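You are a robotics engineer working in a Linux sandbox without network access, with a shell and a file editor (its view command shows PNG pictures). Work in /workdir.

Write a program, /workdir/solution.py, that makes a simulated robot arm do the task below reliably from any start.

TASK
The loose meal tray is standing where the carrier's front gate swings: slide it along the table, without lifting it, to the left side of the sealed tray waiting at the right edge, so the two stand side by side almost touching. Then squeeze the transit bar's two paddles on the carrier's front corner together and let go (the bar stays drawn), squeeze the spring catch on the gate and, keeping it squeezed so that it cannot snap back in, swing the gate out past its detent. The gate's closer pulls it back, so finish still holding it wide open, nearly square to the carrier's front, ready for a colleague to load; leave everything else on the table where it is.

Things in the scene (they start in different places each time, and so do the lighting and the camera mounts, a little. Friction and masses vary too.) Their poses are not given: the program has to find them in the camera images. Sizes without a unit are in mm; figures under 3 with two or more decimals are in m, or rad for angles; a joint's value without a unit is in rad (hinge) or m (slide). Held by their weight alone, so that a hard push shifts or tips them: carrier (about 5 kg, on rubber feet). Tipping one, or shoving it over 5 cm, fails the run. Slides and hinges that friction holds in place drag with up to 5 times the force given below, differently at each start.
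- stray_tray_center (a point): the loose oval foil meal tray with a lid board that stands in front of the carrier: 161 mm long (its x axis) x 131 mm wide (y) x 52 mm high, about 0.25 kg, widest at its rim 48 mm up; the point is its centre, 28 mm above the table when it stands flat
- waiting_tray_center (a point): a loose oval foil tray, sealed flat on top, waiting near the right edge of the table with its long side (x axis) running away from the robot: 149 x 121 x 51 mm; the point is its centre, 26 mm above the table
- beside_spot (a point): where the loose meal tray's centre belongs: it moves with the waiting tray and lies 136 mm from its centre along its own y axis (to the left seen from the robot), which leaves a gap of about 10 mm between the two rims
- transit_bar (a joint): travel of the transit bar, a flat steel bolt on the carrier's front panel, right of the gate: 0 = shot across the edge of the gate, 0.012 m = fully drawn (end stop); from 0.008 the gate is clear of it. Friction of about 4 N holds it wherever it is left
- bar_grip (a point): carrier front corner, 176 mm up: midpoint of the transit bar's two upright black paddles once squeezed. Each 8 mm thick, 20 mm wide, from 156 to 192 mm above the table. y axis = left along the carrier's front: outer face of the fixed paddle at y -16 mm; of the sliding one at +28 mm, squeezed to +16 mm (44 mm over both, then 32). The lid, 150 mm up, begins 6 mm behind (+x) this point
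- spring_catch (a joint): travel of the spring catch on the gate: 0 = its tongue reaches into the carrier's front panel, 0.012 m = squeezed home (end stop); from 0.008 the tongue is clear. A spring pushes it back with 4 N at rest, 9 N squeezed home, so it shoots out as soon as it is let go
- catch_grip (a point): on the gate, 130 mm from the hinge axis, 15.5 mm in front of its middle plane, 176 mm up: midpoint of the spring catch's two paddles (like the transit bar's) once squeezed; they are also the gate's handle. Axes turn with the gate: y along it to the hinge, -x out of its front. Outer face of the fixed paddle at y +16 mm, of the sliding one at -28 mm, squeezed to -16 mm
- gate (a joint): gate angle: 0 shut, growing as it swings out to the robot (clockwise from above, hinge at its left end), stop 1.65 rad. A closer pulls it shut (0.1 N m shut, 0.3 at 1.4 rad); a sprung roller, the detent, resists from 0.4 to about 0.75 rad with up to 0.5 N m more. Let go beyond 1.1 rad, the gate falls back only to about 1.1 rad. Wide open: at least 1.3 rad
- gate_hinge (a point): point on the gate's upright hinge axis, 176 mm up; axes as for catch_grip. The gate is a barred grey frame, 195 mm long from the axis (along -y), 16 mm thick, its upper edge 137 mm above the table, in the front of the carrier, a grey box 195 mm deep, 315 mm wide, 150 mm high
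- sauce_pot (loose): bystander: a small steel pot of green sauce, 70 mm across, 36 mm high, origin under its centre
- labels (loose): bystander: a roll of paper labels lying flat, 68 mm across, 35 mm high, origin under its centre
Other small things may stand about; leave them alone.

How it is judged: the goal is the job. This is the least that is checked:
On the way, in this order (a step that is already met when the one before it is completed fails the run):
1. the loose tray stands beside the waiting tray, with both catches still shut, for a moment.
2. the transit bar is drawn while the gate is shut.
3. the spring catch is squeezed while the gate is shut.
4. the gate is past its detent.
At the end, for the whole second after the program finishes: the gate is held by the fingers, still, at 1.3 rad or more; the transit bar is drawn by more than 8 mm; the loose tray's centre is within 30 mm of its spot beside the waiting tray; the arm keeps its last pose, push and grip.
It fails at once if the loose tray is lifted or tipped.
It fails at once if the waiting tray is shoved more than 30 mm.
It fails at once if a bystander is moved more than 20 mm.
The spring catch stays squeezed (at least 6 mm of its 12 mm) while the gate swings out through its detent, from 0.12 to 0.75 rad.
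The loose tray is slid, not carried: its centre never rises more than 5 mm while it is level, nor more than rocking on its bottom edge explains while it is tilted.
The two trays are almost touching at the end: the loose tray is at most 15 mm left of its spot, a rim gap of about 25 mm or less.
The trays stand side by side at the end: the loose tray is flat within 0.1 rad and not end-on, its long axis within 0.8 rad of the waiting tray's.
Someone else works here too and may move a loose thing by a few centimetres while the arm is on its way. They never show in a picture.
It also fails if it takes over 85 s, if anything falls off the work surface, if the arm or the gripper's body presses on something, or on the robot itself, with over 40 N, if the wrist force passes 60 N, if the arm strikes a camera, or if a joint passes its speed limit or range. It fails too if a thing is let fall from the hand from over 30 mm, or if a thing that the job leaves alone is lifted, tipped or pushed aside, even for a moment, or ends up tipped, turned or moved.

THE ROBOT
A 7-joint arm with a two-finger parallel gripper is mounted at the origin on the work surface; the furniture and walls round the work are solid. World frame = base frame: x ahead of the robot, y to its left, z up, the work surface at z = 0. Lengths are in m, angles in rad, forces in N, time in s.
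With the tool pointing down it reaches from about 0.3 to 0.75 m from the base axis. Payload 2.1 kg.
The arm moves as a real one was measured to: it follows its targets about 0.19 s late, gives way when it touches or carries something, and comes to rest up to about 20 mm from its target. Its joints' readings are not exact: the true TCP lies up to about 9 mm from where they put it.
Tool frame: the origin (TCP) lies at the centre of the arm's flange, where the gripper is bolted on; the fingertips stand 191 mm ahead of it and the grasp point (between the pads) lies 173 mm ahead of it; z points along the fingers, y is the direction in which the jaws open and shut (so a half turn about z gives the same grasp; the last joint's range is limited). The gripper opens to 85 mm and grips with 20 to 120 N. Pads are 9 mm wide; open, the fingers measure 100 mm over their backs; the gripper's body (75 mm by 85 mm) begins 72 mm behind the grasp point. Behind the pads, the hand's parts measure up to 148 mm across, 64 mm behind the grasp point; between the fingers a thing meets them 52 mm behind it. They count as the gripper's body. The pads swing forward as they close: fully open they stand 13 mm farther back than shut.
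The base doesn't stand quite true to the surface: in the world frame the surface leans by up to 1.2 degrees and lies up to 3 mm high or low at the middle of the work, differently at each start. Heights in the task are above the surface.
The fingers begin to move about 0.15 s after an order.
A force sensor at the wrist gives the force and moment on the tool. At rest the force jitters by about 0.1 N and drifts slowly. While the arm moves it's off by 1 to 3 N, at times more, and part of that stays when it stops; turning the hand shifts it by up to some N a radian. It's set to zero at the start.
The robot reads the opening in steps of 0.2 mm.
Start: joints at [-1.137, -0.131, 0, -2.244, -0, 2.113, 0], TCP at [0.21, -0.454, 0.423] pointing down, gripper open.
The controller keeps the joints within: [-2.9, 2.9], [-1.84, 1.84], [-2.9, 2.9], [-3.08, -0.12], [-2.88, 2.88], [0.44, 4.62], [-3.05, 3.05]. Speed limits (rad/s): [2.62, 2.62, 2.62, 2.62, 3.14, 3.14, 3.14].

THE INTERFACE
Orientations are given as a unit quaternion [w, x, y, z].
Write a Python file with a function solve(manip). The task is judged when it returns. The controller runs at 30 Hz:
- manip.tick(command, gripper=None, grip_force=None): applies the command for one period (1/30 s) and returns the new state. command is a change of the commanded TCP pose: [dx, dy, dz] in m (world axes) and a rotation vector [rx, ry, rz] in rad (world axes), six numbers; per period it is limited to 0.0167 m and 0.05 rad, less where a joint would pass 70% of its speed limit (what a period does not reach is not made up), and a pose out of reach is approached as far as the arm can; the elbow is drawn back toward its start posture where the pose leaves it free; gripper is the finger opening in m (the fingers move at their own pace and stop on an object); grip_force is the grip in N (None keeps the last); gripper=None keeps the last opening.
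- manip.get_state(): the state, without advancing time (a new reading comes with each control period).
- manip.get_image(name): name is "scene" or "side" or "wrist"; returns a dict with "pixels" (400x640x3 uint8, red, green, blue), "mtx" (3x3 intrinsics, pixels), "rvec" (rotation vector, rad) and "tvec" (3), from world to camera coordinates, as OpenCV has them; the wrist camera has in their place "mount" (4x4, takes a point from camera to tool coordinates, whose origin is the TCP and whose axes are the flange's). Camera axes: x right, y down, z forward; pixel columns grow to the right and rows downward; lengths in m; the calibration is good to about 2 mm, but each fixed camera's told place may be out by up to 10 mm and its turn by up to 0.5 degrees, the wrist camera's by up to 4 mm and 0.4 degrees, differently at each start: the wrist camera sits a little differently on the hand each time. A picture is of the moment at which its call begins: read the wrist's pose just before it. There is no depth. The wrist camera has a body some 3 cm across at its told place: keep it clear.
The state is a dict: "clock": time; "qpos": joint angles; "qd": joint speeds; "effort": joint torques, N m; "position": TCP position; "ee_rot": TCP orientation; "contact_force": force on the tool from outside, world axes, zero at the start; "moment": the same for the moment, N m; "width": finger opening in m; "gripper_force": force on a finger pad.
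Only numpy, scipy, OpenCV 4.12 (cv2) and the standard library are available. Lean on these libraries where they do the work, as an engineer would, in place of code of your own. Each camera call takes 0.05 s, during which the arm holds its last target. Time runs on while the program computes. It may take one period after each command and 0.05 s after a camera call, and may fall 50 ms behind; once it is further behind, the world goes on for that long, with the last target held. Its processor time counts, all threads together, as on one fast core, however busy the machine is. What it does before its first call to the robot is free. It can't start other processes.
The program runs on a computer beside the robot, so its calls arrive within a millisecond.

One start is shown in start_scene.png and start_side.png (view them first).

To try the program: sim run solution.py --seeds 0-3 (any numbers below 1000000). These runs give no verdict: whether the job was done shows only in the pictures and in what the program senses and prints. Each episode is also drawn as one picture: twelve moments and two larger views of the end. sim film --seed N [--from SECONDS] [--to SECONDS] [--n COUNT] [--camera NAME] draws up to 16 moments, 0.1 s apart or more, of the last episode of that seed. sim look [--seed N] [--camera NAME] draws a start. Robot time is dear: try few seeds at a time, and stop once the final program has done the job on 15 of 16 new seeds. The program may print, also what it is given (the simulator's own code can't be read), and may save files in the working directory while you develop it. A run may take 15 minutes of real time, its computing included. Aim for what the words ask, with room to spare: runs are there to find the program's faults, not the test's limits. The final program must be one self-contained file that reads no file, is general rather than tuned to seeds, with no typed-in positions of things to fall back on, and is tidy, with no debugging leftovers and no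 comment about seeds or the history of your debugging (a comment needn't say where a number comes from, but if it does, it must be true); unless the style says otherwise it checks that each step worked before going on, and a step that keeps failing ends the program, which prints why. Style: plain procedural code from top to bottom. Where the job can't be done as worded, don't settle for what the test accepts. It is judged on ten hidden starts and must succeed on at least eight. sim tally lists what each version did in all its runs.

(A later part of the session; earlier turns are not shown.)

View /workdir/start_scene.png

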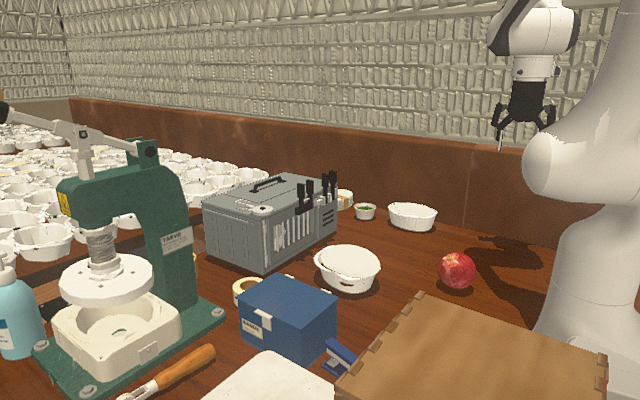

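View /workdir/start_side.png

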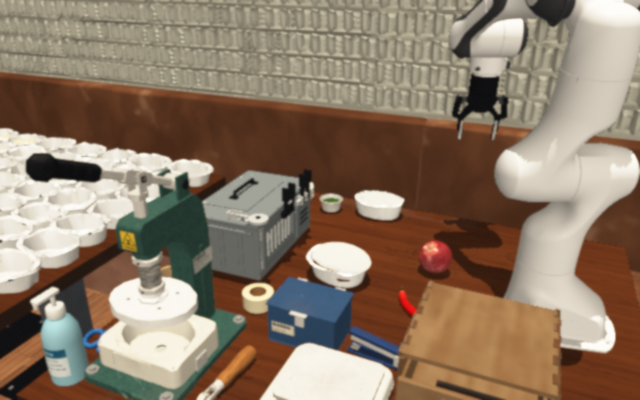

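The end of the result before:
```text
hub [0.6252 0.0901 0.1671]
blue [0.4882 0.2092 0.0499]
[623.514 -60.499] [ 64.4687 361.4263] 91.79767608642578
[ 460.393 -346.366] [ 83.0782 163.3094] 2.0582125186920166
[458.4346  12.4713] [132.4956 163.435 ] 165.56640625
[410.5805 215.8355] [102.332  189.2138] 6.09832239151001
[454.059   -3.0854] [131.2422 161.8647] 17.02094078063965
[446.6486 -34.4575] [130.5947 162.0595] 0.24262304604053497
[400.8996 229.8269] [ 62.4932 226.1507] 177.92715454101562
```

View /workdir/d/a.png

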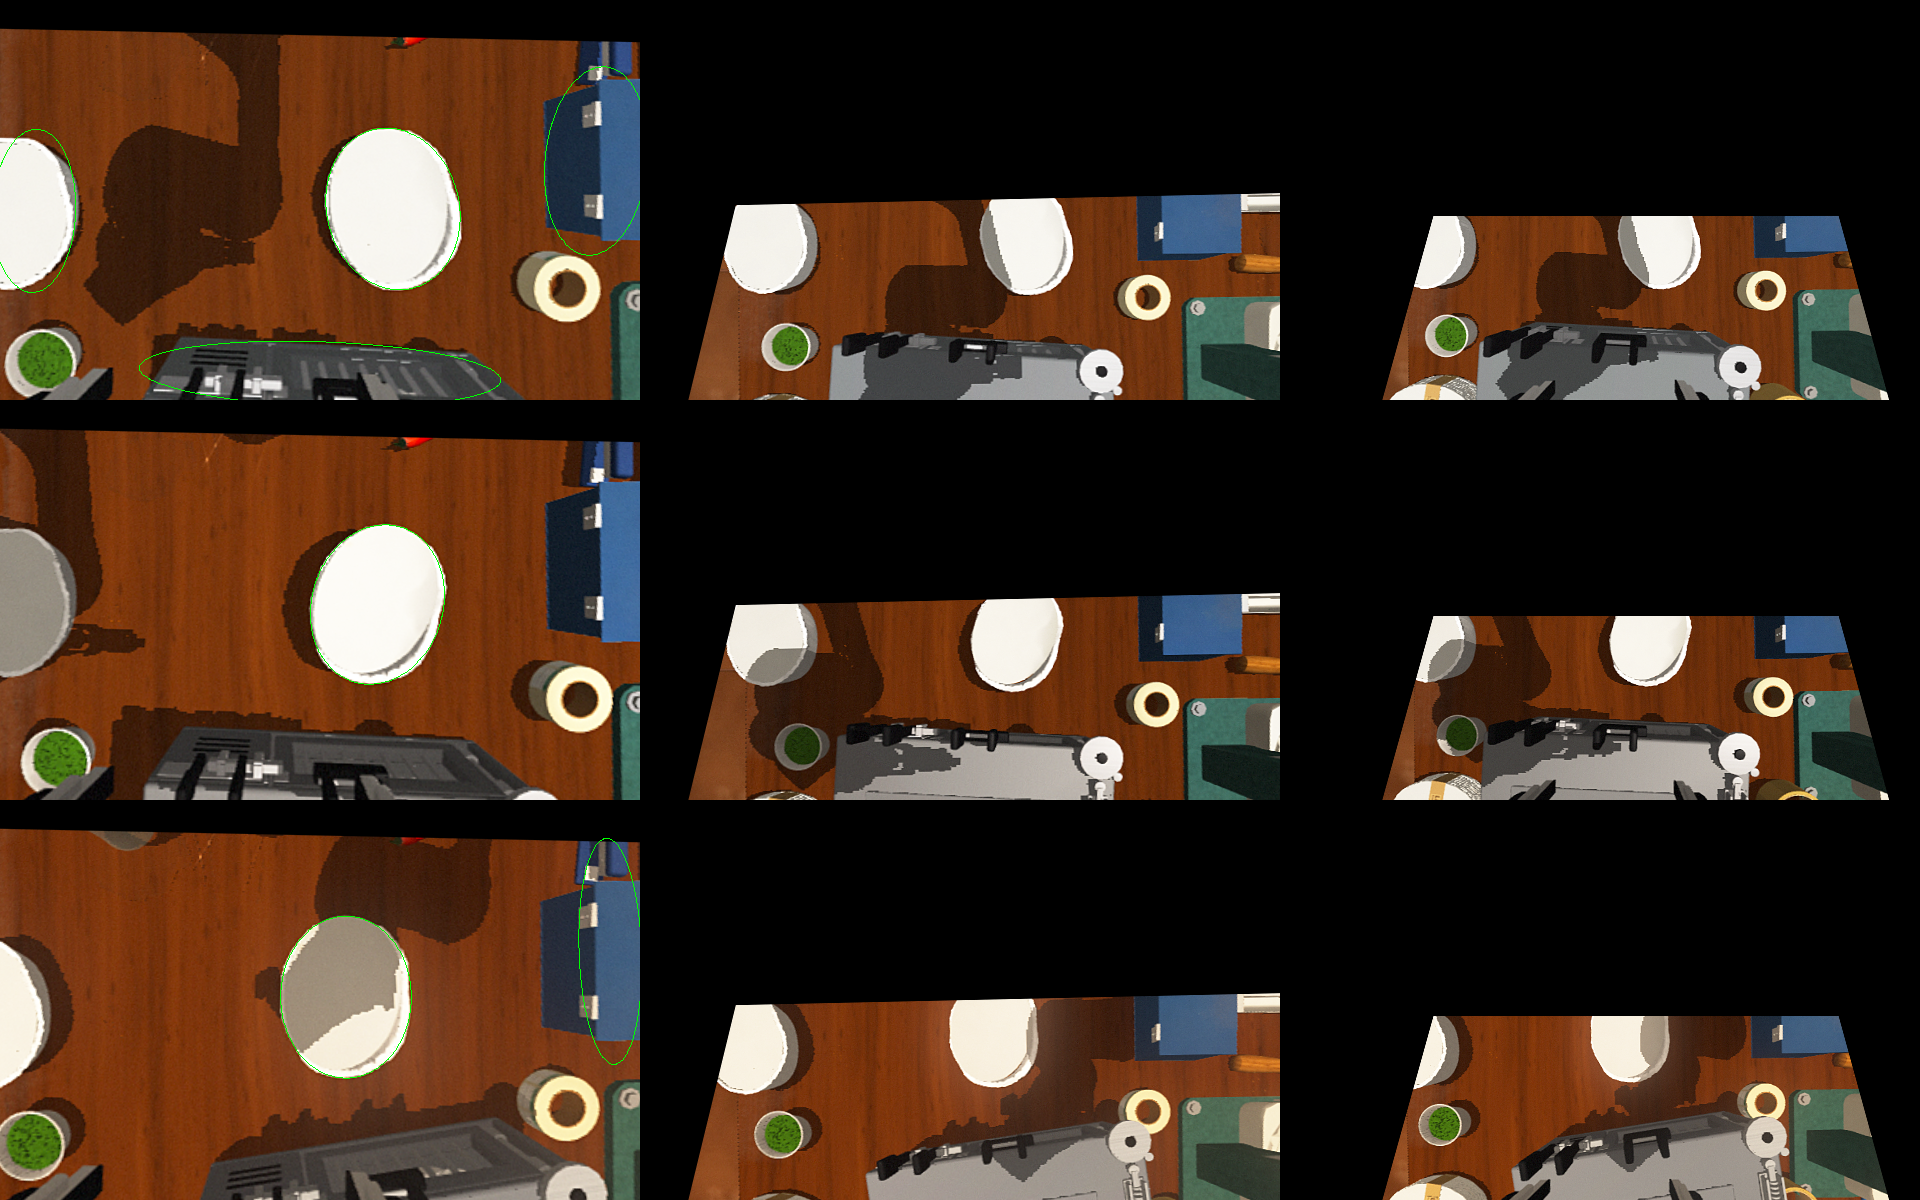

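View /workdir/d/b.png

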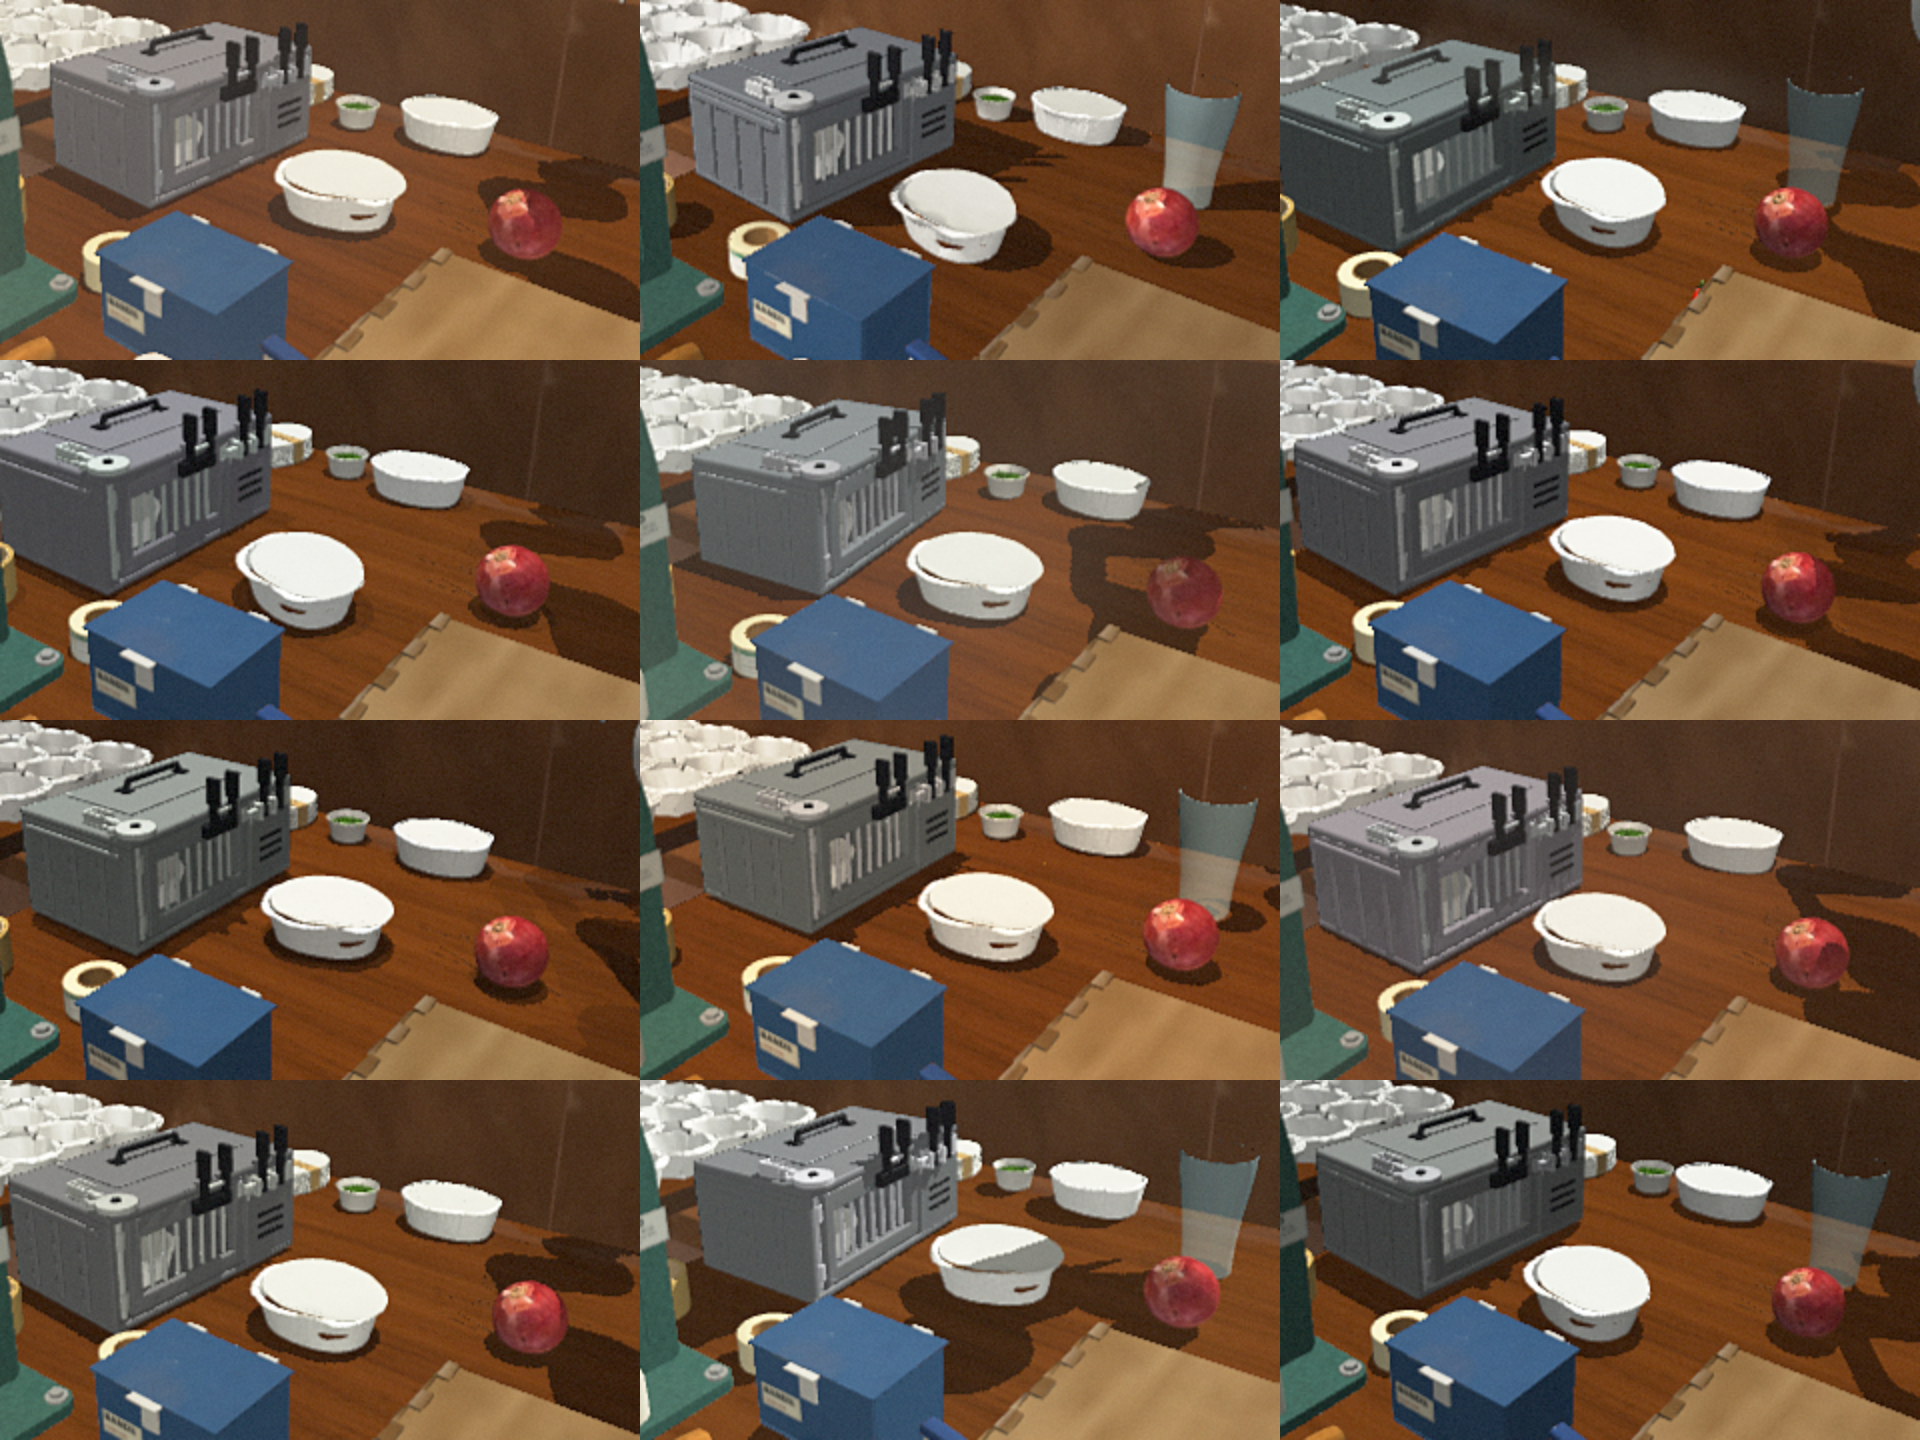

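```bash
cd /workdir; cat > a3.py <<'E'
import pickle,cv2,numpy as np
o=pickle.load(open('d/s_40045.pkl','rb'));r=[]
for n,s,i in o[-2:]:
    print(i['rvec'],i['tvec'],s['position'])
    a=cv2.resize(i['pixels'][...,::-1],None,fx=1.5,fy=1.5)
    for u in cv2.projectPoints(np.array([[.6252,.0901,.167],[.458,.012,.05],[.46,-.365,.05],[.354,.12,.101],[.446,.12,.101],[0,0,0]]),i['rvec'],i['tvec'],i['mtx'],None)[0][:,0]:
        print(u);cv2.circle(a,tuple((u*1.5).astype(int)),3,(0,255,0),-1)
    r.append(a)
cv2.imwrite('d/a.png',np.hstack(r))
E
python3 a3.py
```

View /workdir/d/a.png

```text
[ 0.66926655 -2.2289423   1.5178946 ] [0.4004579  0.2402267  0.68496689] [0.39916216 0.11976516 0.27900671]
[249.47027016 196.75209647]
[330.96568136 246.74491936]
[399.34913348 196.00968833]
[344.27822648 259.62095314]
[305.74077541 247.56072989]
[554.1930004  334.73693474]
[ 0.49254447 -2.41577836  1.54108873] [0.48196877 0.22906568 1.10606364] [0.39914822 0.11978142 0.27899739]
[254.99517598 211.16634531]
[334.71792721 253.13554405]
[379.47885048 194.53291549]
[362.11177297 265.36609229]
[321.98848077 257.01024653]
[536.40076504 311.40803532]
```

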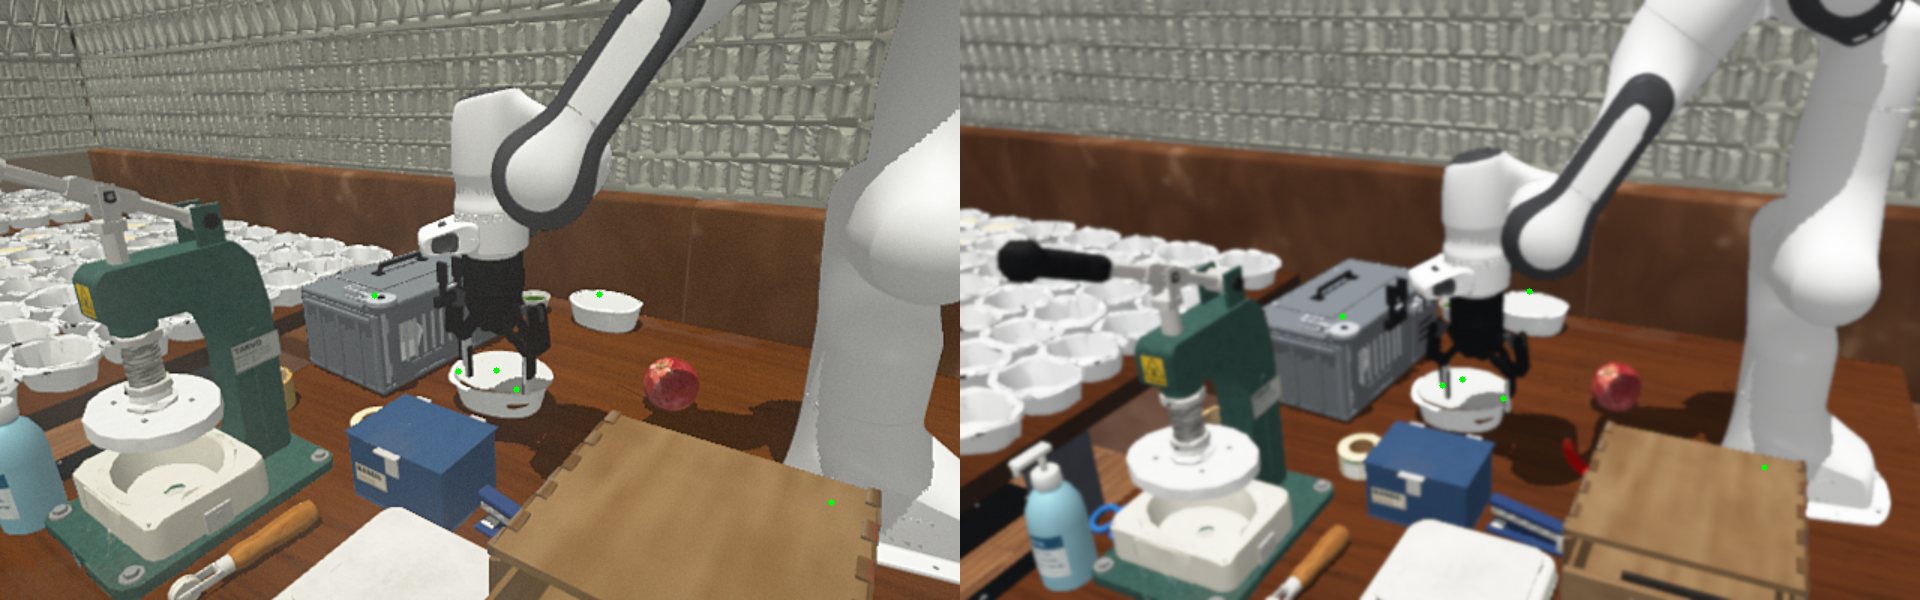

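```bash
cd /workdir; cat > solution.py <<'E'
"""Slide the loose tray beside the waiting one, draw the transit bar, and hold the gate open.

Everything is measured with the wrist camera, which shares the arm's own errors with the fingers.
A hand pose is (x, y, z, yaw) of the TCP, with the fingers pointing down.
A tray pose is (x, y, z, yaw) of the centre of its rim.
A carrier pose is (x, y, z, yaw, roll, bar travel), placed at the catch's grip with the gate shut.
"""
import itertools

import cv2
import numpy as np
from scipy.ndimage import map_coordinates
from scipy.optimize import least_squares
from scipy.spatial.transform import Rotation

# Robot
RATE = 30
LAG_TICKS = 6
TRIM_GAIN = 0.06
TRIM_LIMIT = np.array([0.025, 0.025, 0.025, 0.06, 0.06, 0.06])
FULLY_OPEN = 0.085
TIP_OPEN, TIP_SHUT = 0.178, 0.191           # TCP to fingertips
PAD_HALF_WIDTH = 0.0045
BUMP_FORCE = 8.0

# Hand poses from which the search begins
TABLE_VIEW = (0.50, -0.19, 0.52, 0.0)
CARRIER_VIEW = (0.63, -0.03, 0.50, 0.0)

# Trays
LOOSE_RIM = np.array([0.161, 0.131]) / 2
WAITING_RIM = np.array([0.149, 0.121]) / 2
RIM_HEIGHT = 0.048
SPOT_OFFSET = 0.136
NEST = 0.060                                # tray centre to fingers when both touch its rim
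PAUSE_SHORT = 0.06                          # a long push stops this far short for a fresh look

# Carrier, in its own frame; the bar's grip and the hinge's black hub were measured in pictures
GRIP_HEIGHT = 0.176
CATCH_GRIP = np.zeros(3)
BAR_GRIP = np.array([0.0, -0.110, 0.0])
HINGE = np.array([0.0155, 0.130, 0.0])
HUB = HINGE + [0, 0, -0.009]
HUB_RADIUS = 0.006
PADDLE = np.array(list(itertools.product((-0.010, 0.010), (-0.004, 0.004), (-0.020, 0.016))))
SPAN_FREE, SPAN_SQUEEZED = 0.044, 0.032
GATE_GOAL = 1.50


class StepFailed(Exception):
    """A step could not be done; the message says why."""


# ---------------------------------------------------------------- motion

def turned(vector, yaw):
    """A 2- or 3-vector turned about the vertical."""
    c, s = np.cos(yaw), np.sin(yaw)
    return np.array([c * vector[0] - s * vector[1], s * vector[0] + c * vector[1], *vector[2:]])


def pointing_down(yaw):
    return Rotation.from_euler("xz", [np.pi, yaw])


def tool_rotation(state):
    return Rotation.from_quat(state["ee_rot"], scalar_first=True)


def hand_pose(state):
    x_axis = tool_rotation(state).apply([1, 0, 0])
    return np.r_[state["position"], np.arctan2(x_axis[1], x_axis[0])]


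def step(arm, pose, opening=None, grip=None, trim=True):
    """Command a hand pose for one period. With trim, integrate away the arm's following error."""
    state, trail = arm["manip"].get_state(), arm["trail"]
    change = pose - trail[-1]
    command = np.r_[change[:3], 0, 0, change[3]]
    if trim:
        due = trail[-LAG_TICKS]
        error = np.r_[due[:3] - state["position"],
                      (pointing_down(due[3]) * tool_rotation(state).inv()).as_rotvec()]
        total = np.clip(arm["trim"] + TRIM_GAIN * error, -TRIM_LIMIT, TRIM_LIMIT)
        command += total - arm["trim"]
        arm["trim"] = total
    trail.append(np.array(pose, float))
    return arm["manip"].tick(command, opening, grip)


def move(arm, goal, speed=0.25, settle=0.0, guarded=False):
    """Move smoothly in a line. A guarded move that bumps into something returns to its start."""
    start = arm["trail"][-1]
    change = np.asarray(goal) - start
    ticks = int(RATE * (0.25 + max(np.linalg.norm(change[:3]) / speed, abs(change[3]) / 0.9)))
    force = arm["manip"].get_state()["contact_force"]
    for i in range(1, ticks + int(RATE * settle) + 1):
        u = min(i / ticks, 1)
        state = step(arm, start + change * u * u * (3 - 2 * u))
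        if guarded and np.linalg.norm(state["contact_force"] - force) > BUMP_FORCE:
            move(arm, start)
            return False
    return True


def rise_to(arm, height):
    x, y, z, yaw = arm["trail"][-1]
    if z < height:
        move(arm, (x, y, height, yaw))


# ---------------------------------------------------------------- camera

def photograph(arm):
    """A wrist picture with its projection matrix from the world frame."""
    state = arm["manip"].get_state()
    pixels = arm["manip"].get_image("wrist")["pixels"]
    tool = np.eye(4)
    tool[:3, :3], tool[:3, 3] = tool_rotation(state).as_matrix(), state["position"]
    return {"rgb": cv2.GaussianBlur(pixels.astype(np.float32), (0, 0), 0.7),
            "camera": arm["camera"] @ np.linalg.inv(tool), "clear": arm["clear"]}


def project(camera, points):
    uvw = points @ camera[:, :3].T + camera[:, 3]
    return uvw[..., :2] / uvw[..., 2:]


def on_plane(camera, pixels, height):
    """World x, y of pixels that show points at the given height."""
    plane = np.c_[camera[:, :2], camera[:, 2] * height + camera[:, 3]]
    return cv2.perspectiveTransform(np.float64(pixels)[None], np.linalg.inv(plane))[0]


def sample(image, pixels):
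    return map_coordinates(image, [pixels[..., 1], pixels[..., 0]], order=1, output=np.float32)


def nearest_edges(image, pixels, normals, reach):
    """Along each normal, the place where the image rises most steeply, and the rise there."""
    line = pixels[:, None] + np.arange(-reach - 1, reach + 1.1, 0.25)[:, None] * normals[:, None]
    profile = sample(image, line)
    rise = profile[:, 8:] - profile[:, :-8]
    return line[np.arange(len(line)), rise.argmax(1) + 4], rise.max(1)


def calibrate_camera(manip):
    """Shift the told camera mount until the open fingertips appear where they really are.

    Returns the projection from the tool frame and a mask of the pixels the hand leaves clear.
    """
    half = manip.get_state()["width"] / 2
    image = manip.get_image("wrist")
    camera = image["mtx"] @ np.linalg.inv(image["mount"])[:3]
    rgb = cv2.GaussianBlur(image["pixels"].astype(np.float32), (0, 0), 1.0)
    brownness = rgb[..., 0] - rgb[..., 2]
    points, normals = [], []
    for side, along in itertools.product((-1, 1), np.linspace(-1, 1, 5)):
        points += [(0.002 * along, side * half, TIP_OPEN),
                   (-PAD_HALF_WIDTH, side * (half + 0.004 + 0.001 * along), TIP_OPEN)]
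        normals += [(-side, 0), (0, -1)]
    points, normals, shift = np.array(points), np.array(normals), np.zeros(3)
    for reach in (11, 6, 3):
        edges, _ = nearest_edges(brownness, project(camera, points + shift), normals, reach)
        shift[:2] = least_squares(
            lambda s: ((project(camera, points + np.r_[s, 0]) - edges) * normals).sum(1),
            shift[:2], loss="soft_l1", x_scale=0.001, bounds=(-0.008, 0.008)).x
    camera[:, 3] += camera[:, :3] @ shift

    tips = project(camera, np.array([(-PAD_HALF_WIDTH, y, TIP_OPEN) for y in (-half, half)]))
    (left, row), (right, _) = tips.astype(int)
    clear = np.zeros(rgb.shape[:2], np.float32)
    clear[2:row - 3, 2:-2] = 1
    clear[2:row + 65, left + 4:right - 4] = 1
    return camera, clear


# ---------------------------------------------------------------- seeing the trays

def foil_mask(view):
    """Foil is pale and nearly colourless, in light or in shade; the table is brown."""
    red, blue = view["rgb"][..., 0], view["rgb"][..., 2]
    return np.uint8((blue > 0.68 * red) & (blue < 1.35 * red) & (blue > 55))


def find_trays(view):
    """Rough poses of the loose and the waiting tray: pale ovals of about their size."""
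    mask = cv2.morphologyEx(foil_mask(view) & np.uint8(view["clear"]), cv2.MORPH_OPEN,
                            cv2.getStructuringElement(cv2.MORPH_ELLIPSE, (31, 31)))
    ovals = []
    for contour in cv2.findContours(mask, cv2.RETR_EXTERNAL, cv2.CHAIN_APPROX_NONE)[0]:
        outline = np.float32(on_plane(view["camera"], contour[:, 0], RIM_HEIGHT) * 1000)
        (x, y), (short, long), degrees = cv2.fitEllipse(outline)
        filled = cv2.contourArea(outline) / (np.pi / 4 * short * long)
        if 105 < short < 150 and 135 < long < 185 and abs(filled - 1) < 0.06:
            ovals.append(np.array([x / 1000, y / 1000, RIM_HEIGHT, np.radians(degrees - 90)]))
    return sorted(ovals, key=lambda oval: -oval[1])


def fit_tray(view, guess, rim):
    """Fit a rim of known size to the pale patch round the guess; None if it does not fit."""
    foil = cv2.morphologyEx(foil_mask(view), cv2.MORPH_CLOSE, np.ones((3, 3), np.uint8))
    angles = np.linspace(0, 2 * np.pi, 72, endpoint=False)
    spokes = np.c_[np.cos(angles), np.sin(angles), 0 * angles]
    rays = spokes[:, None] * np.arange(0.015, 0.13, 0.0005)[:, None]
    pose = guess
    for _ in range(2):
        pixels = project(view["camera"], pose[:3] + rays)
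        outside = sample(foil, pixels) < 0.5
        edges = pixels[np.arange(len(pixels)), outside.argmax(1)]
        edges = edges[(outside.argmax(1) > 0) & (sample(view["clear"], edges) > 0.99)]
        if len(edges) < 20:
            return None

        def misfit(p):
            local = turned((on_plane(view["camera"], edges, p[2]) - p[:2]).T, -p[3]).T
            beyond = np.linalg.norm(local, axis=1) * (1 - 1 / np.linalg.norm(local / rim, axis=1))
            return np.r_[beyond, 0.2 * (p[2] - guess[2])]

        fit = least_squares(misfit, pose, loss="soft_l1", f_scale=0.002, x_scale=[1, 1, 1, 20])
        fit = least_squares(misfit, fit.x, loss="cauchy", f_scale=0.003, x_scale=[1, 1, 1, 20])
        pose = fit.x
    if np.mean(abs(fit.fun) < 0.004) < 0.6 or abs(pose[2] - RIM_HEIGHT) > 0.03:
        return None
    pose[3] = (pose[3] + np.pi / 2) % np.pi - np.pi / 2
    return pose


def look_at_tray(arm, guess, rim):
    """Measure a tray, from higher up if it is not recognised from here."""
    for _ in range(3):
        pose = fit_tray(photograph(arm), guess, rim)
        if pose is not None:
            return pose
        move(arm, arm["trail"][-1] + [0, 0, 0.04, 0], settle=0.3)
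    raise StepFailed("a tray is no longer recognised near where it was")


def survey_trays(arm):
    for offset in ((0, 0, 0, 0), (0.03, -0.04, 0.04, 0), (0.03, 0.04, 0.04, 0)):
        move(arm, np.add(TABLE_VIEW, offset), settle=0.3)
        ovals = find_trays(photograph(arm))
        if len(ovals) == 2:
            return look_at_tray(arm, ovals[0], LOOSE_RIM), look_at_tray(arm, ovals[1], WAITING_RIM)
    raise StepFailed("the two trays were not found")


# ---------------------------------------------------------------- sliding the tray

def beside_spot(waiting):
    return waiting[:2] + turned((0, SPOT_OFFSET), waiting[3])


def behind_tray(tray, gap, tips_over_rim):
    """Hand pose with both open fingers left of the tray's long side and the camera over it."""
    return np.r_[tray[:3] + turned((0, NEST + gap, TIP_OPEN + tips_over_rim), tray[3]),
                 tray[3] + np.pi / 2]


def get_behind_tray(arm, tray):
    """Lower the fingers beside the tray in stages, starting again if it has been moved."""
    for _ in range(4):
        move(arm, behind_tray(tray, 0.02, 0.07), settle=0.3)
        tray = look_at_tray(arm, tray, LOOSE_RIM)
        for tips_over_rim in (0.02, -0.02):
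            arrived = move(arm, behind_tray(tray, 0.02, tips_over_rim), 0.1, 0.2, guarded=True)
            before, tray = tray, look_at_tray(arm, tray, LOOSE_RIM)
            if not arrived or np.linalg.norm(tray[:2] - before[:2]) > 0.008:
                break
        else:
            return tray
        rise_to(arm, behind_tray(tray, 0.02, 0.07)[2])
    raise StepFailed("the fingers could not get down beside the loose tray")


def push_tray(arm, tray, goal, goal_yaw):
    """Push the tray, nested between the two fingers, steering it by the camera."""
    move(arm, behind_tray(tray, 0, -0.02), 0.06)
    free_force = arm["manip"].get_state()["contact_force"]
    for _ in range(60):
        state = arm["manip"].get_state()
        hand, target = hand_pose(state), arm["trail"][-1]
        seen = fit_tray(photograph(arm), tray, LOOSE_RIM)
        if seen is None:
            break
        tray = seen
        slipped = abs(turned(tray[:2] - hand[:2], -hand[3])[1]) > 0.025
        jammed = np.linalg.norm(state["contact_force"] - free_force) > 15
        centre = tray[:2] + target[:2] - hand[:2]           # once the arm has caught up
        aside, ahead = turned(centre - goal, -goal_yaw)
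        if ahead < 0.001 or slipped or jammed:
            break

        # The tray stays nested while it travels within a narrow cone about the way it faces.
        bearing = goal_yaw - np.arctan2(aside, max(ahead - 0.015, 0.025))
        facing = np.clip(goal_yaw, bearing - 0.25, bearing + 0.25)
        course = np.clip(bearing, tray[3] - 0.3, tray[3] + 0.3)
        distance = min(0.016, 0.002 + 0.35 * ahead, ahead)
        turn = np.clip(0.4 * (facing - tray[3] - (target[3] - hand[3])), -5 * distance, 5 * distance)
        advance = turned((0, -distance), course)
        for u in np.linspace(0, 1, 7)[1:]:
            xy = centre + u * advance + turned(target[:2] - centre, u * turn)
            step(arm, np.r_[xy, target[2], target[3] + u * turn])
        tray = tray + np.r_[advance, 0, turn]
    target = arm["trail"][-1]
    move(arm, target)
    move(arm, target + np.r_[turned((0.02, 0, 0), target[3]), 0], 0.1, 0.1)
    return tray


def slide_tray(arm):
    tray, waiting = survey_trays(arm)
    for pushes in range(5):
        spot = beside_spot(waiting)
        aside, ahead = turned(tray[:2] - spot, -waiting[3])
        if ahead < 0.006 or pushes == 4:
            break
        short = PAUSE_SHORT if ahead > 2 * PAUSE_SHORT else 0
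        tray = get_behind_tray(arm, tray)
        tray = push_tray(arm, tray, spot + turned((0, short), waiting[3]), waiting[3])

        rise_to(arm, behind_tray(tray, 0, 0.03)[2])
        over_both = (tray[:2] + waiting[:2]) / 2 + turned((0, 0.06), waiting[3])
        move(arm, np.r_[over_both, 0.48, waiting[3] + np.pi / 2], settle=0.3)
        tray = look_at_tray(arm, tray, LOOSE_RIM)
        waiting = look_at_tray(arm, waiting, WAITING_RIM)
    skew = tray[3] - waiting[3]
    if ahead > 0.012 or abs(aside) > 0.025 or abs(skew) > 0.5:
        raise StepFailed(f"the loose tray ended {ahead * 1000:.0f} mm short of its spot, "
                         f"{aside * 1000:.0f} mm aside and {skew:.2f} rad askew")
    print(f"Tray placed: {ahead * 1000:.0f} mm short, {aside * 1000:.0f} mm aside, "
          f"{skew:.2f} rad askew.")


# ---------------------------------------------------------------- seeing the carrier

def carrier_points(carrier, local):
    return Rotation.from_euler("xz", [carrier[4], carrier[3]]).apply(local) + carrier[:3]


def paddle_centres():
    """The paddles at rest: the bar's sliding and fixed one, then the catch's."""
    return [BAR_GRIP + [0, 0.024, 0], BAR_GRIP + [0, -0.012, 0],
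            CATCH_GRIP + [0, -0.024, 0], CATCH_GRIP + [0, 0.012, 0]]


def log_brightness(view):
    return np.log(np.maximum(view["rgb"][..., 0], view["rgb"][..., 2]) + 10)


def find_carrier(view):
    """Rough carrier pose: the place and yaw at which the four paddles and the hub all stand out."""
    cell, size = 0.002, 260
    corner = on_plane(view["camera"], [(320, 170)], GRIP_HEIGHT)[0] - cell * size / 2
    grid = corner + cell * np.indices((size, size)).transpose(1, 2, 0)
    brightness = log_brightness(view)

    def dark_spots(height, neighbours):
        pixels = project(view["camera"], np.dstack([grid, np.full((size, size), height)]))
        plan = sample(brightness, pixels)
        around = np.min([np.roll(plan, (-i, -j), (0, 1)) for i, j in neighbours], axis=0)
        contrast = np.clip(around - plan, 0, 0.7) * sample(view["clear"], pixels)
        return cv2.GaussianBlur(contrast, (0, 0), 1.0)

    rear_top = np.array([0.005, 0, 0.014])
    paddles = dark_spots(GRIP_HEIGHT + rear_top[2], [(6, 0), (3, 6), (3, -6)])
    hubs = dark_spots(GRIP_HEIGHT + HUB[2], [(7, 0), (-7, 0), (0, 7), (0, -7)])
    parts = [(paddles, centre + rear_top) for centre in paddle_centres()] + [(hubs, HUB)]
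    yaws = np.arange(-0.6, 0.6, 0.015)
    score = np.array([sum(np.roll(spots, -np.int32(np.round(turned(at[:2], yaw) / cell)), (0, 1))
                          for spots, at in parts) for yaw in yaws])
    k, i, j = np.unravel_index(score.argmax(), score.shape)
    return np.r_[grid[i, j], GRIP_HEIGHT, yaws[k], 0, 0]


def carrier_outline(view, carrier):
    """Points on the visible outlines of hub and paddles, with their outward image normals.

    The third array is each point's movement per unit of the transit bar's travel.
    """
    def pixels_of(local):
        return project(view["camera"], carrier_points(carrier, local))

    points = [HUB + turned((HUB_RADIUS, 0, 0), a) for a in np.arange(20) * np.pi / 10]
    normals = list(pixels_of(points) - pixels_of(HUB))
    slides = [np.zeros(3)] * len(points)
    for index, centre in enumerate(paddle_centres()):
        slide = np.array([0, float(index == 0), 0])
        corners = centre + PADDLE
        pixels = pixels_of(corners + slide * carrier[5])
        hull = cv2.convexHull(np.float32(pixels), returnPoints=False)[:, 0]
        for a, b in zip(hull, np.roll(hull, -1)):
            du, dv = pixels[b] - pixels[a]
            if max(corners[a, 2], corners[b, 2]) > 0:       # the lower edges merge with the stalk
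                for u in (0.3, 0.43, 0.57, 0.7):
                    points.append(corners[a] + u * (corners[b] - corners[a]))
                    normals.append((dv, -du))
                    slides.append(slide)
    points, normals, slides = np.array(points), np.array(normals), np.array(slides)
    normals /= np.linalg.norm(normals, axis=1, keepdims=True)
    visible = sample(view["clear"], pixels_of(points + slides * carrier[5]) + 3 * normals) > 0.99
    return points[visible], normals[visible], slides[visible]


def fit_carrier(views, guess):
    """Fit the outlines to dark-to-light edges in all the views; None if too few of them match."""
    images = [log_brightness(view) for view in views]
    carrier = guess
    for reach in (9, 5, 3):
        matches = []
        for view, image in zip(views, images):
            points, normals, slides = carrier_outline(view, carrier)
            pixels = project(view["camera"], carrier_points(carrier, points + slides * carrier[5]))
            edges, rise = nearest_edges(image, pixels, normals, reach)
            matches.append((view["camera"], *(a[rise > 0.15] for a in (points, normals, slides, edges))))

        def misfit(c):
            gaps = [((project(camera, carrier_points(c, p + s * c[5])) - e) * n).sum(1)
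                    for camera, p, n, s, e in matches]
            return np.r_[np.concatenate(gaps), c[4] / 0.02, (c[5] - guess[5]) / 0.02]

        fit = least_squares(misfit, carrier, loss="soft_l1", x_scale=[1, 1, 1, 10, 10, 1], ftol=1e-4)
        carrier = fit.x
    if np.sum(abs(fit.fun) < 1.5) < 45 * len(views) or abs(carrier[2] - GRIP_HEIGHT) > 0.025:
        return None
    return carrier


def look_at_carrier(arm, guess):
    """Measure the carrier from two places over its front, so that its height is seen too."""
    views = []
    for along in (0.04, -0.07):
        over = carrier_points(guess, (0.015, along, 0.27))
        move(arm, np.r_[over, guess[3]], settle=0.35)
        views.append(photograph(arm))
    return fit_carrier(views, guess)


def survey_carrier(arm, bar_travel=0.0):
    for offset in ((0, 0, 0, 0), (-0.02, -0.05, 0.03, 0), (0.02, 0.03, 0.02, 0)):
        move(arm, np.add(CARRIER_VIEW, offset), settle=0.3)
        guess = find_carrier(photograph(arm))
        guess[5] = bar_travel
        carrier = look_at_carrier(arm, guess)
        if carrier is not None:
            return carrier
    raise StepFailed("the carrier's paddles were not found")


# ---------------------------------------------------------------- bar, catch and gate

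def let_go(arm):
    for _ in range(2 * RATE):
        if step(arm, arm["trail"][-1], FULLY_OPEN, trim=False)["width"] > FULLY_OPEN - 0.005:
            break
    move(arm, arm["trail"][-1] + [0, 0, 0.07, 0], 0.15)


def squeeze(arm, carrier, grip_point, sliding_side):
    """Straddle a pair of paddles and squeeze them home; on failure, withdraw and return False.

    The hand shifts as the sliding paddle gives, so that the fingers do not shove the carrier.
    """
    def centred(span, lift=0.0):
        offset = (0, sliding_side * (span - SPAN_SQUEEZED) / 2, TIP_SHUT - 0.012 + lift)
        return np.r_[carrier_points(carrier, grip_point + offset * np.array([1, 1, 0]))
                     + [0, 0, offset[2]], carrier[3]]

    move(arm, centred(SPAN_FREE, 0.04), settle=0.4)
    if not move(arm, centred(SPAN_FREE), 0.06, 0.3, guarded=True):
        return False
    for opening in np.linspace(FULLY_OPEN, SPAN_FREE + 0.006, 18):
        step(arm, centred(SPAN_FREE), opening, 80)
    for opening in np.linspace(SPAN_FREE + 0.006, SPAN_SQUEEZED, 30):
        step(arm, centred(min(opening, SPAN_FREE)), opening, trim=False)
    for _ in range(18):
        state = step(arm, centred(SPAN_SQUEEZED), 0.0, trim=False)
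    if abs(state["width"] - SPAN_SQUEEZED) < 0.0025:
        return True
    let_go(arm)
    return False


def draw_bar(arm, carrier):
    """Squeeze the bar's paddles, let go and see that it stays drawn. Returns the new carrier pose."""
    for _ in range(3):
        if squeeze(arm, carrier, BAR_GRIP, 1):
            let_go(arm)
            carrier[5] = SPAN_FREE - SPAN_SQUEEZED
        seen = look_at_carrier(arm, carrier)
        carrier = survey_carrier(arm, carrier[5]) if seen is None else seen
        if carrier[5] > 0.0095:
            print(f"Transit bar drawn by {carrier[5] * 1000:.0f} mm.")
            return carrier
    raise StepFailed("the transit bar could not be drawn")


def squeeze_catch(arm, carrier):
    for _ in range(3):
        if squeeze(arm, carrier, CATCH_GRIP, -1):
            return carrier
        carrier = survey_carrier(arm, carrier[5])
    raise StepFailed("the spring catch could not be squeezed")


def swing_gate(arm, carrier):
    """Carry the squeezed catch round the hinge, untrimmed so that the arm can give to the gate."""
    start = arm["trail"][-1]
    hinge = carrier_points(carrier, HINGE)

    def swing(first, last, seconds):
        for u in np.minimum(np.arange(1, RATE * (seconds + 0.5)) / (RATE * seconds), 1):
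            angle = first + (last - first) * u * u * (3 - 2 * u)
            pose = np.r_[hinge + turned(start[:3] - hinge, -angle), start[3] - angle]
            state = step(arm, pose, trim=False)
            if abs(state["width"] - SPAN_SQUEEZED) > 0.005:
                raise StepFailed("the spring catch slipped in the fingers")
        held = state["position"] + tool_rotation(state).apply([0, 0, TIP_SHUT - 0.012])
        return np.angle(complex(*(start[:2] - hinge[:2])) / complex(*(held - hinge)[:2]))

    ordered = GATE_GOAL
    reached = swing(0, ordered, 6.0)
    if reached < GATE_GOAL - 0.03:
        reached = swing(ordered, ordered + min(GATE_GOAL - reached, 0.1), 0.7)
    if reached < 1.35:
        raise StepFailed(f"the gate opened only to {reached:.2f} rad")
    print(f"Holding the gate open at {reached:.2f} rad.")


def solve(manip):
    camera, clear = calibrate_camera(manip)
    arm = {"manip": manip, "camera": camera, "clear": clear, "trim": np.zeros(6),
           "trail": [hand_pose(manip.get_state())] * LAG_TICKS}
    try:
        slide_tray(arm)
        carrier = survey_carrier(arm)
        carrier = draw_bar(arm, carrier)
        carrier = squeeze_catch(arm, carrier)
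        swing_gate(arm, carrier)
    except StepFailed as failure:
        print(f"Stopped: {failure}.")
E
cat > off.py <<'E'
import pickle,glob,time,solution as S,numpy as np,cv2
np.set_printoptions(precision=4,suppress=True,linewidth=200)
class M:
    def __init__(s,e):s.e=e
    def get_state(s):return s.e[1]
    def get_image(s,n):return s.e[2]
ls=S.least_squares;last=[0]
def L(*a,**k): last[0]=ls(*a,**k);return last[0]
S.least_squares=L
rows=[]
for f in sorted(glob.glob('d/s_*.pkl')):
    o=pickle.load(open(f,'rb'));cam,clear=S.calibrate_camera(M(o[9]));print(f,last[0].x,abs(last[0].fun).max())
    V={k:S.photograph(dict(manip=M(o[k]),camera=cam,clear=clear)) for k in range(2,10)}
    T=S.find_trays(V[2]);print(T)
    for k in (2,4,5,7,8,9):t=time.time();print(k,S.fit_tray(V[k],T[0],S.LOOSE_RIM),last[0].fun.std().round(4),round(time.time()-t,3))
    for k in (2,5):print('w',S.fit_tray(V[k],T[1],S.WAITING_RIM))
    t=time.time();g=S.find_carrier(V[3]);print(g,time.time()-t)
    for ks in ((3,6),(5,6),(4,5,6),(6,7),(3,4,5,6,7)):
        t=time.time();c=S.fit_carrier([V[k] for k in ks],g);print(ks,c is None,last[0].x,(abs(last[0].fun)<1.5).sum(),len(last[0].fun),round(time.time()-t,3))
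    c=last[0].x;r=[]
    for k in (6,7):
        a=cv2.resize((255*(o[k][2]['pixels'][...,::-1]/255)**.6).astype('u1'),None,fx=2.6,fy=2.6,interpolation=cv2.INTER_CUBIC)
        p,n,s=S.carrier_outline(V[k],c)
        for u,m in zip((S.project(V[k]['camera'],S.carrier_points(c,p+s*c[5]))+.5)*2.6,n):cv2.line(a,tuple(u.astype(int)),tuple((u+4*m).astype(int)),(0,0,255))
        r.append(a[350:700,260:1400] if k==6 else np.rot90(a[:800,:350]))
    rows.append(np.hstack(r))
cv2.imwrite('d/a.png',np.vstack(rows))
E
python3 off.py
```

View /workdir/d/a.png

```text
d/s_40045.pkl [0.0023 0.0021] 3.5293692723718095
[array([0.4561, 0.0145, 0.048 , 0.246 ]), array([ 0.4601, -0.3643,  0.048 , -0.1578])]
2 [0.4555 0.012  0.0583 0.2368] 0.0013 0.033
4 [0.461  0.0169 0.0591 0.2735] 0.0014 0.028
5 [0.4577 0.0148 0.0567 0.2438] 0.0012 0.029
7 [0.4572 0.0138 0.0613 0.2397] 0.0014 0.031
8 [0.4596 0.0185 0.0616 0.228 ] 0.0014 0.034
9 [0.4588 0.0221 0.0603 0.2024] 0.0016 0.038
w [ 0.4583 -0.3517  0.069  -0.1675]
w None
[ 0.5999 -0.0425  0.176  -0.06    0.      0.    ] 0.1368696689605713
(3, 6) False [ 0.598  -0.0378  0.1848 -0.0673 -0.0344 -0.0035] 100 167 0.063
(5, 6) True [ 0.5973 -0.0369  0.1858 -0.069  -0.0429 -0.003 ] 66 84 0.056
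(4, 5, 6) True [ 0.5975 -0.037   0.1855 -0.0675 -0.0397 -0.0032] 63 86 0.066
(6, 7) False [ 0.5982 -0.0379  0.184  -0.0618 -0.0205 -0.0057] 90 135 0.07
(3, 4, 5, 6, 7) True [ 0.5986 -0.0382  0.1835 -0.0636 -0.0193 -0.0058] 144 220 0.123
d/s_40142.pkl [0.0022 0.0023] 3.134154914508855
[array([ 0.4519, -0.0008,  0.048 , -0.2989]), array([ 0.4491, -0.3651,  0.048 , -0.103 ])]
2 [ 0.4516 -0.002   0.054  -0.2956] 0.0012 0.033
4 [ 0.4566  0.0019  0.0537 -0.299 ] 0.0013 0.04
5 [ 0.4539  0.      0.0525 -0.2957] 0.0013 0.037
7 [ 0.4505 -0.0027  0.0547 -0.2917] 0.0012 0.035
8 [ 0.4531  0.002   0.0552 -0.2959] 0.0014 0.037
9 [ 0.4704 -0.0023  0.0508 -0.2633] 0.0018 0.035
w [ 0.4486 -0.3595  0.0575 -0.1148]
w [ 0.4564 -0.3418  0.0703  0.0904]
[ 0.5859 -0.0403  0.176  -0.045   0.      0.    ] 0.11237072944641113
(3, 6) False [ 0.5865 -0.0373  0.1806 -0.0551 -0.0276 -0.0027] 116 169 0.066
(5, 6) True [ 0.5861 -0.0369  0.1809 -0.0554 -0.0291 -0.0024] 83 98 0.062
(4, 5, 6) True [ 0.5865 -0.0369  0.1802 -0.0533 -0.0254 -0.0028] 80 111 0.073
(6, 7) False [ 0.5876 -0.0377  0.175  -0.0451  0.0169 -0.0072] 96 132 0.05
(3, 4, 5, 6, 7) True [ 0.5877 -0.0377  0.175  -0.0495  0.009  -0.007 ] 167 249 0.077
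d/s_44059.pkl [ 0.0012 -0.0017] 2.813847544467592
[array([ 0.4454, -0.036 ,  0.048 , -0.0057]), array([ 0.4617, -0.3985,  0.048 ,  0.0465])]
2 [ 0.4453 -0.0367  0.053  -0.0084] 0.0013 0.025
4 [ 0.4507 -0.0333  0.0576  0.0143] 0.0014 0.032
5 [ 0.447  -0.0353  0.0542 -0.004 ] 0.0012 0.027
7 [ 0.4529 -0.0291  0.0579 -0.0248] 0.0014 0.03
8 [ 0.4557 -0.0243  0.0584 -0.0414] 0.0014 0.032
9 None 0.0014 0.003
w [ 0.4592 -0.381   0.0743  0.005 ]
w [ 0.4717 -0.3909  0.0452 -0.6703]
[ 0.597  -0.0143  0.176   0.15    0.      0.    ] 0.09032201766967773
(3, 6) False [ 0.5962 -0.0112  0.1813  0.1506 -0.0476 -0.004 ] 95 153 0.072
(5, 6) True [ 0.5959 -0.0103  0.1812  0.1536 -0.0529 -0.0038] 64 77 0.082
(4, 5, 6) True [ 0.5959 -0.0103  0.1813  0.1523 -0.0516 -0.0037] 62 81 0.076
(6, 7) True [ 0.5955 -0.0079  0.1775  0.1393 -0.0506 -0.0021] 57 128 0.05
(3, 4, 5, 6, 7) True [ 0.5952 -0.0091  0.1833  0.1409 -0.0806 -0.0013] 95 209 0.091
```

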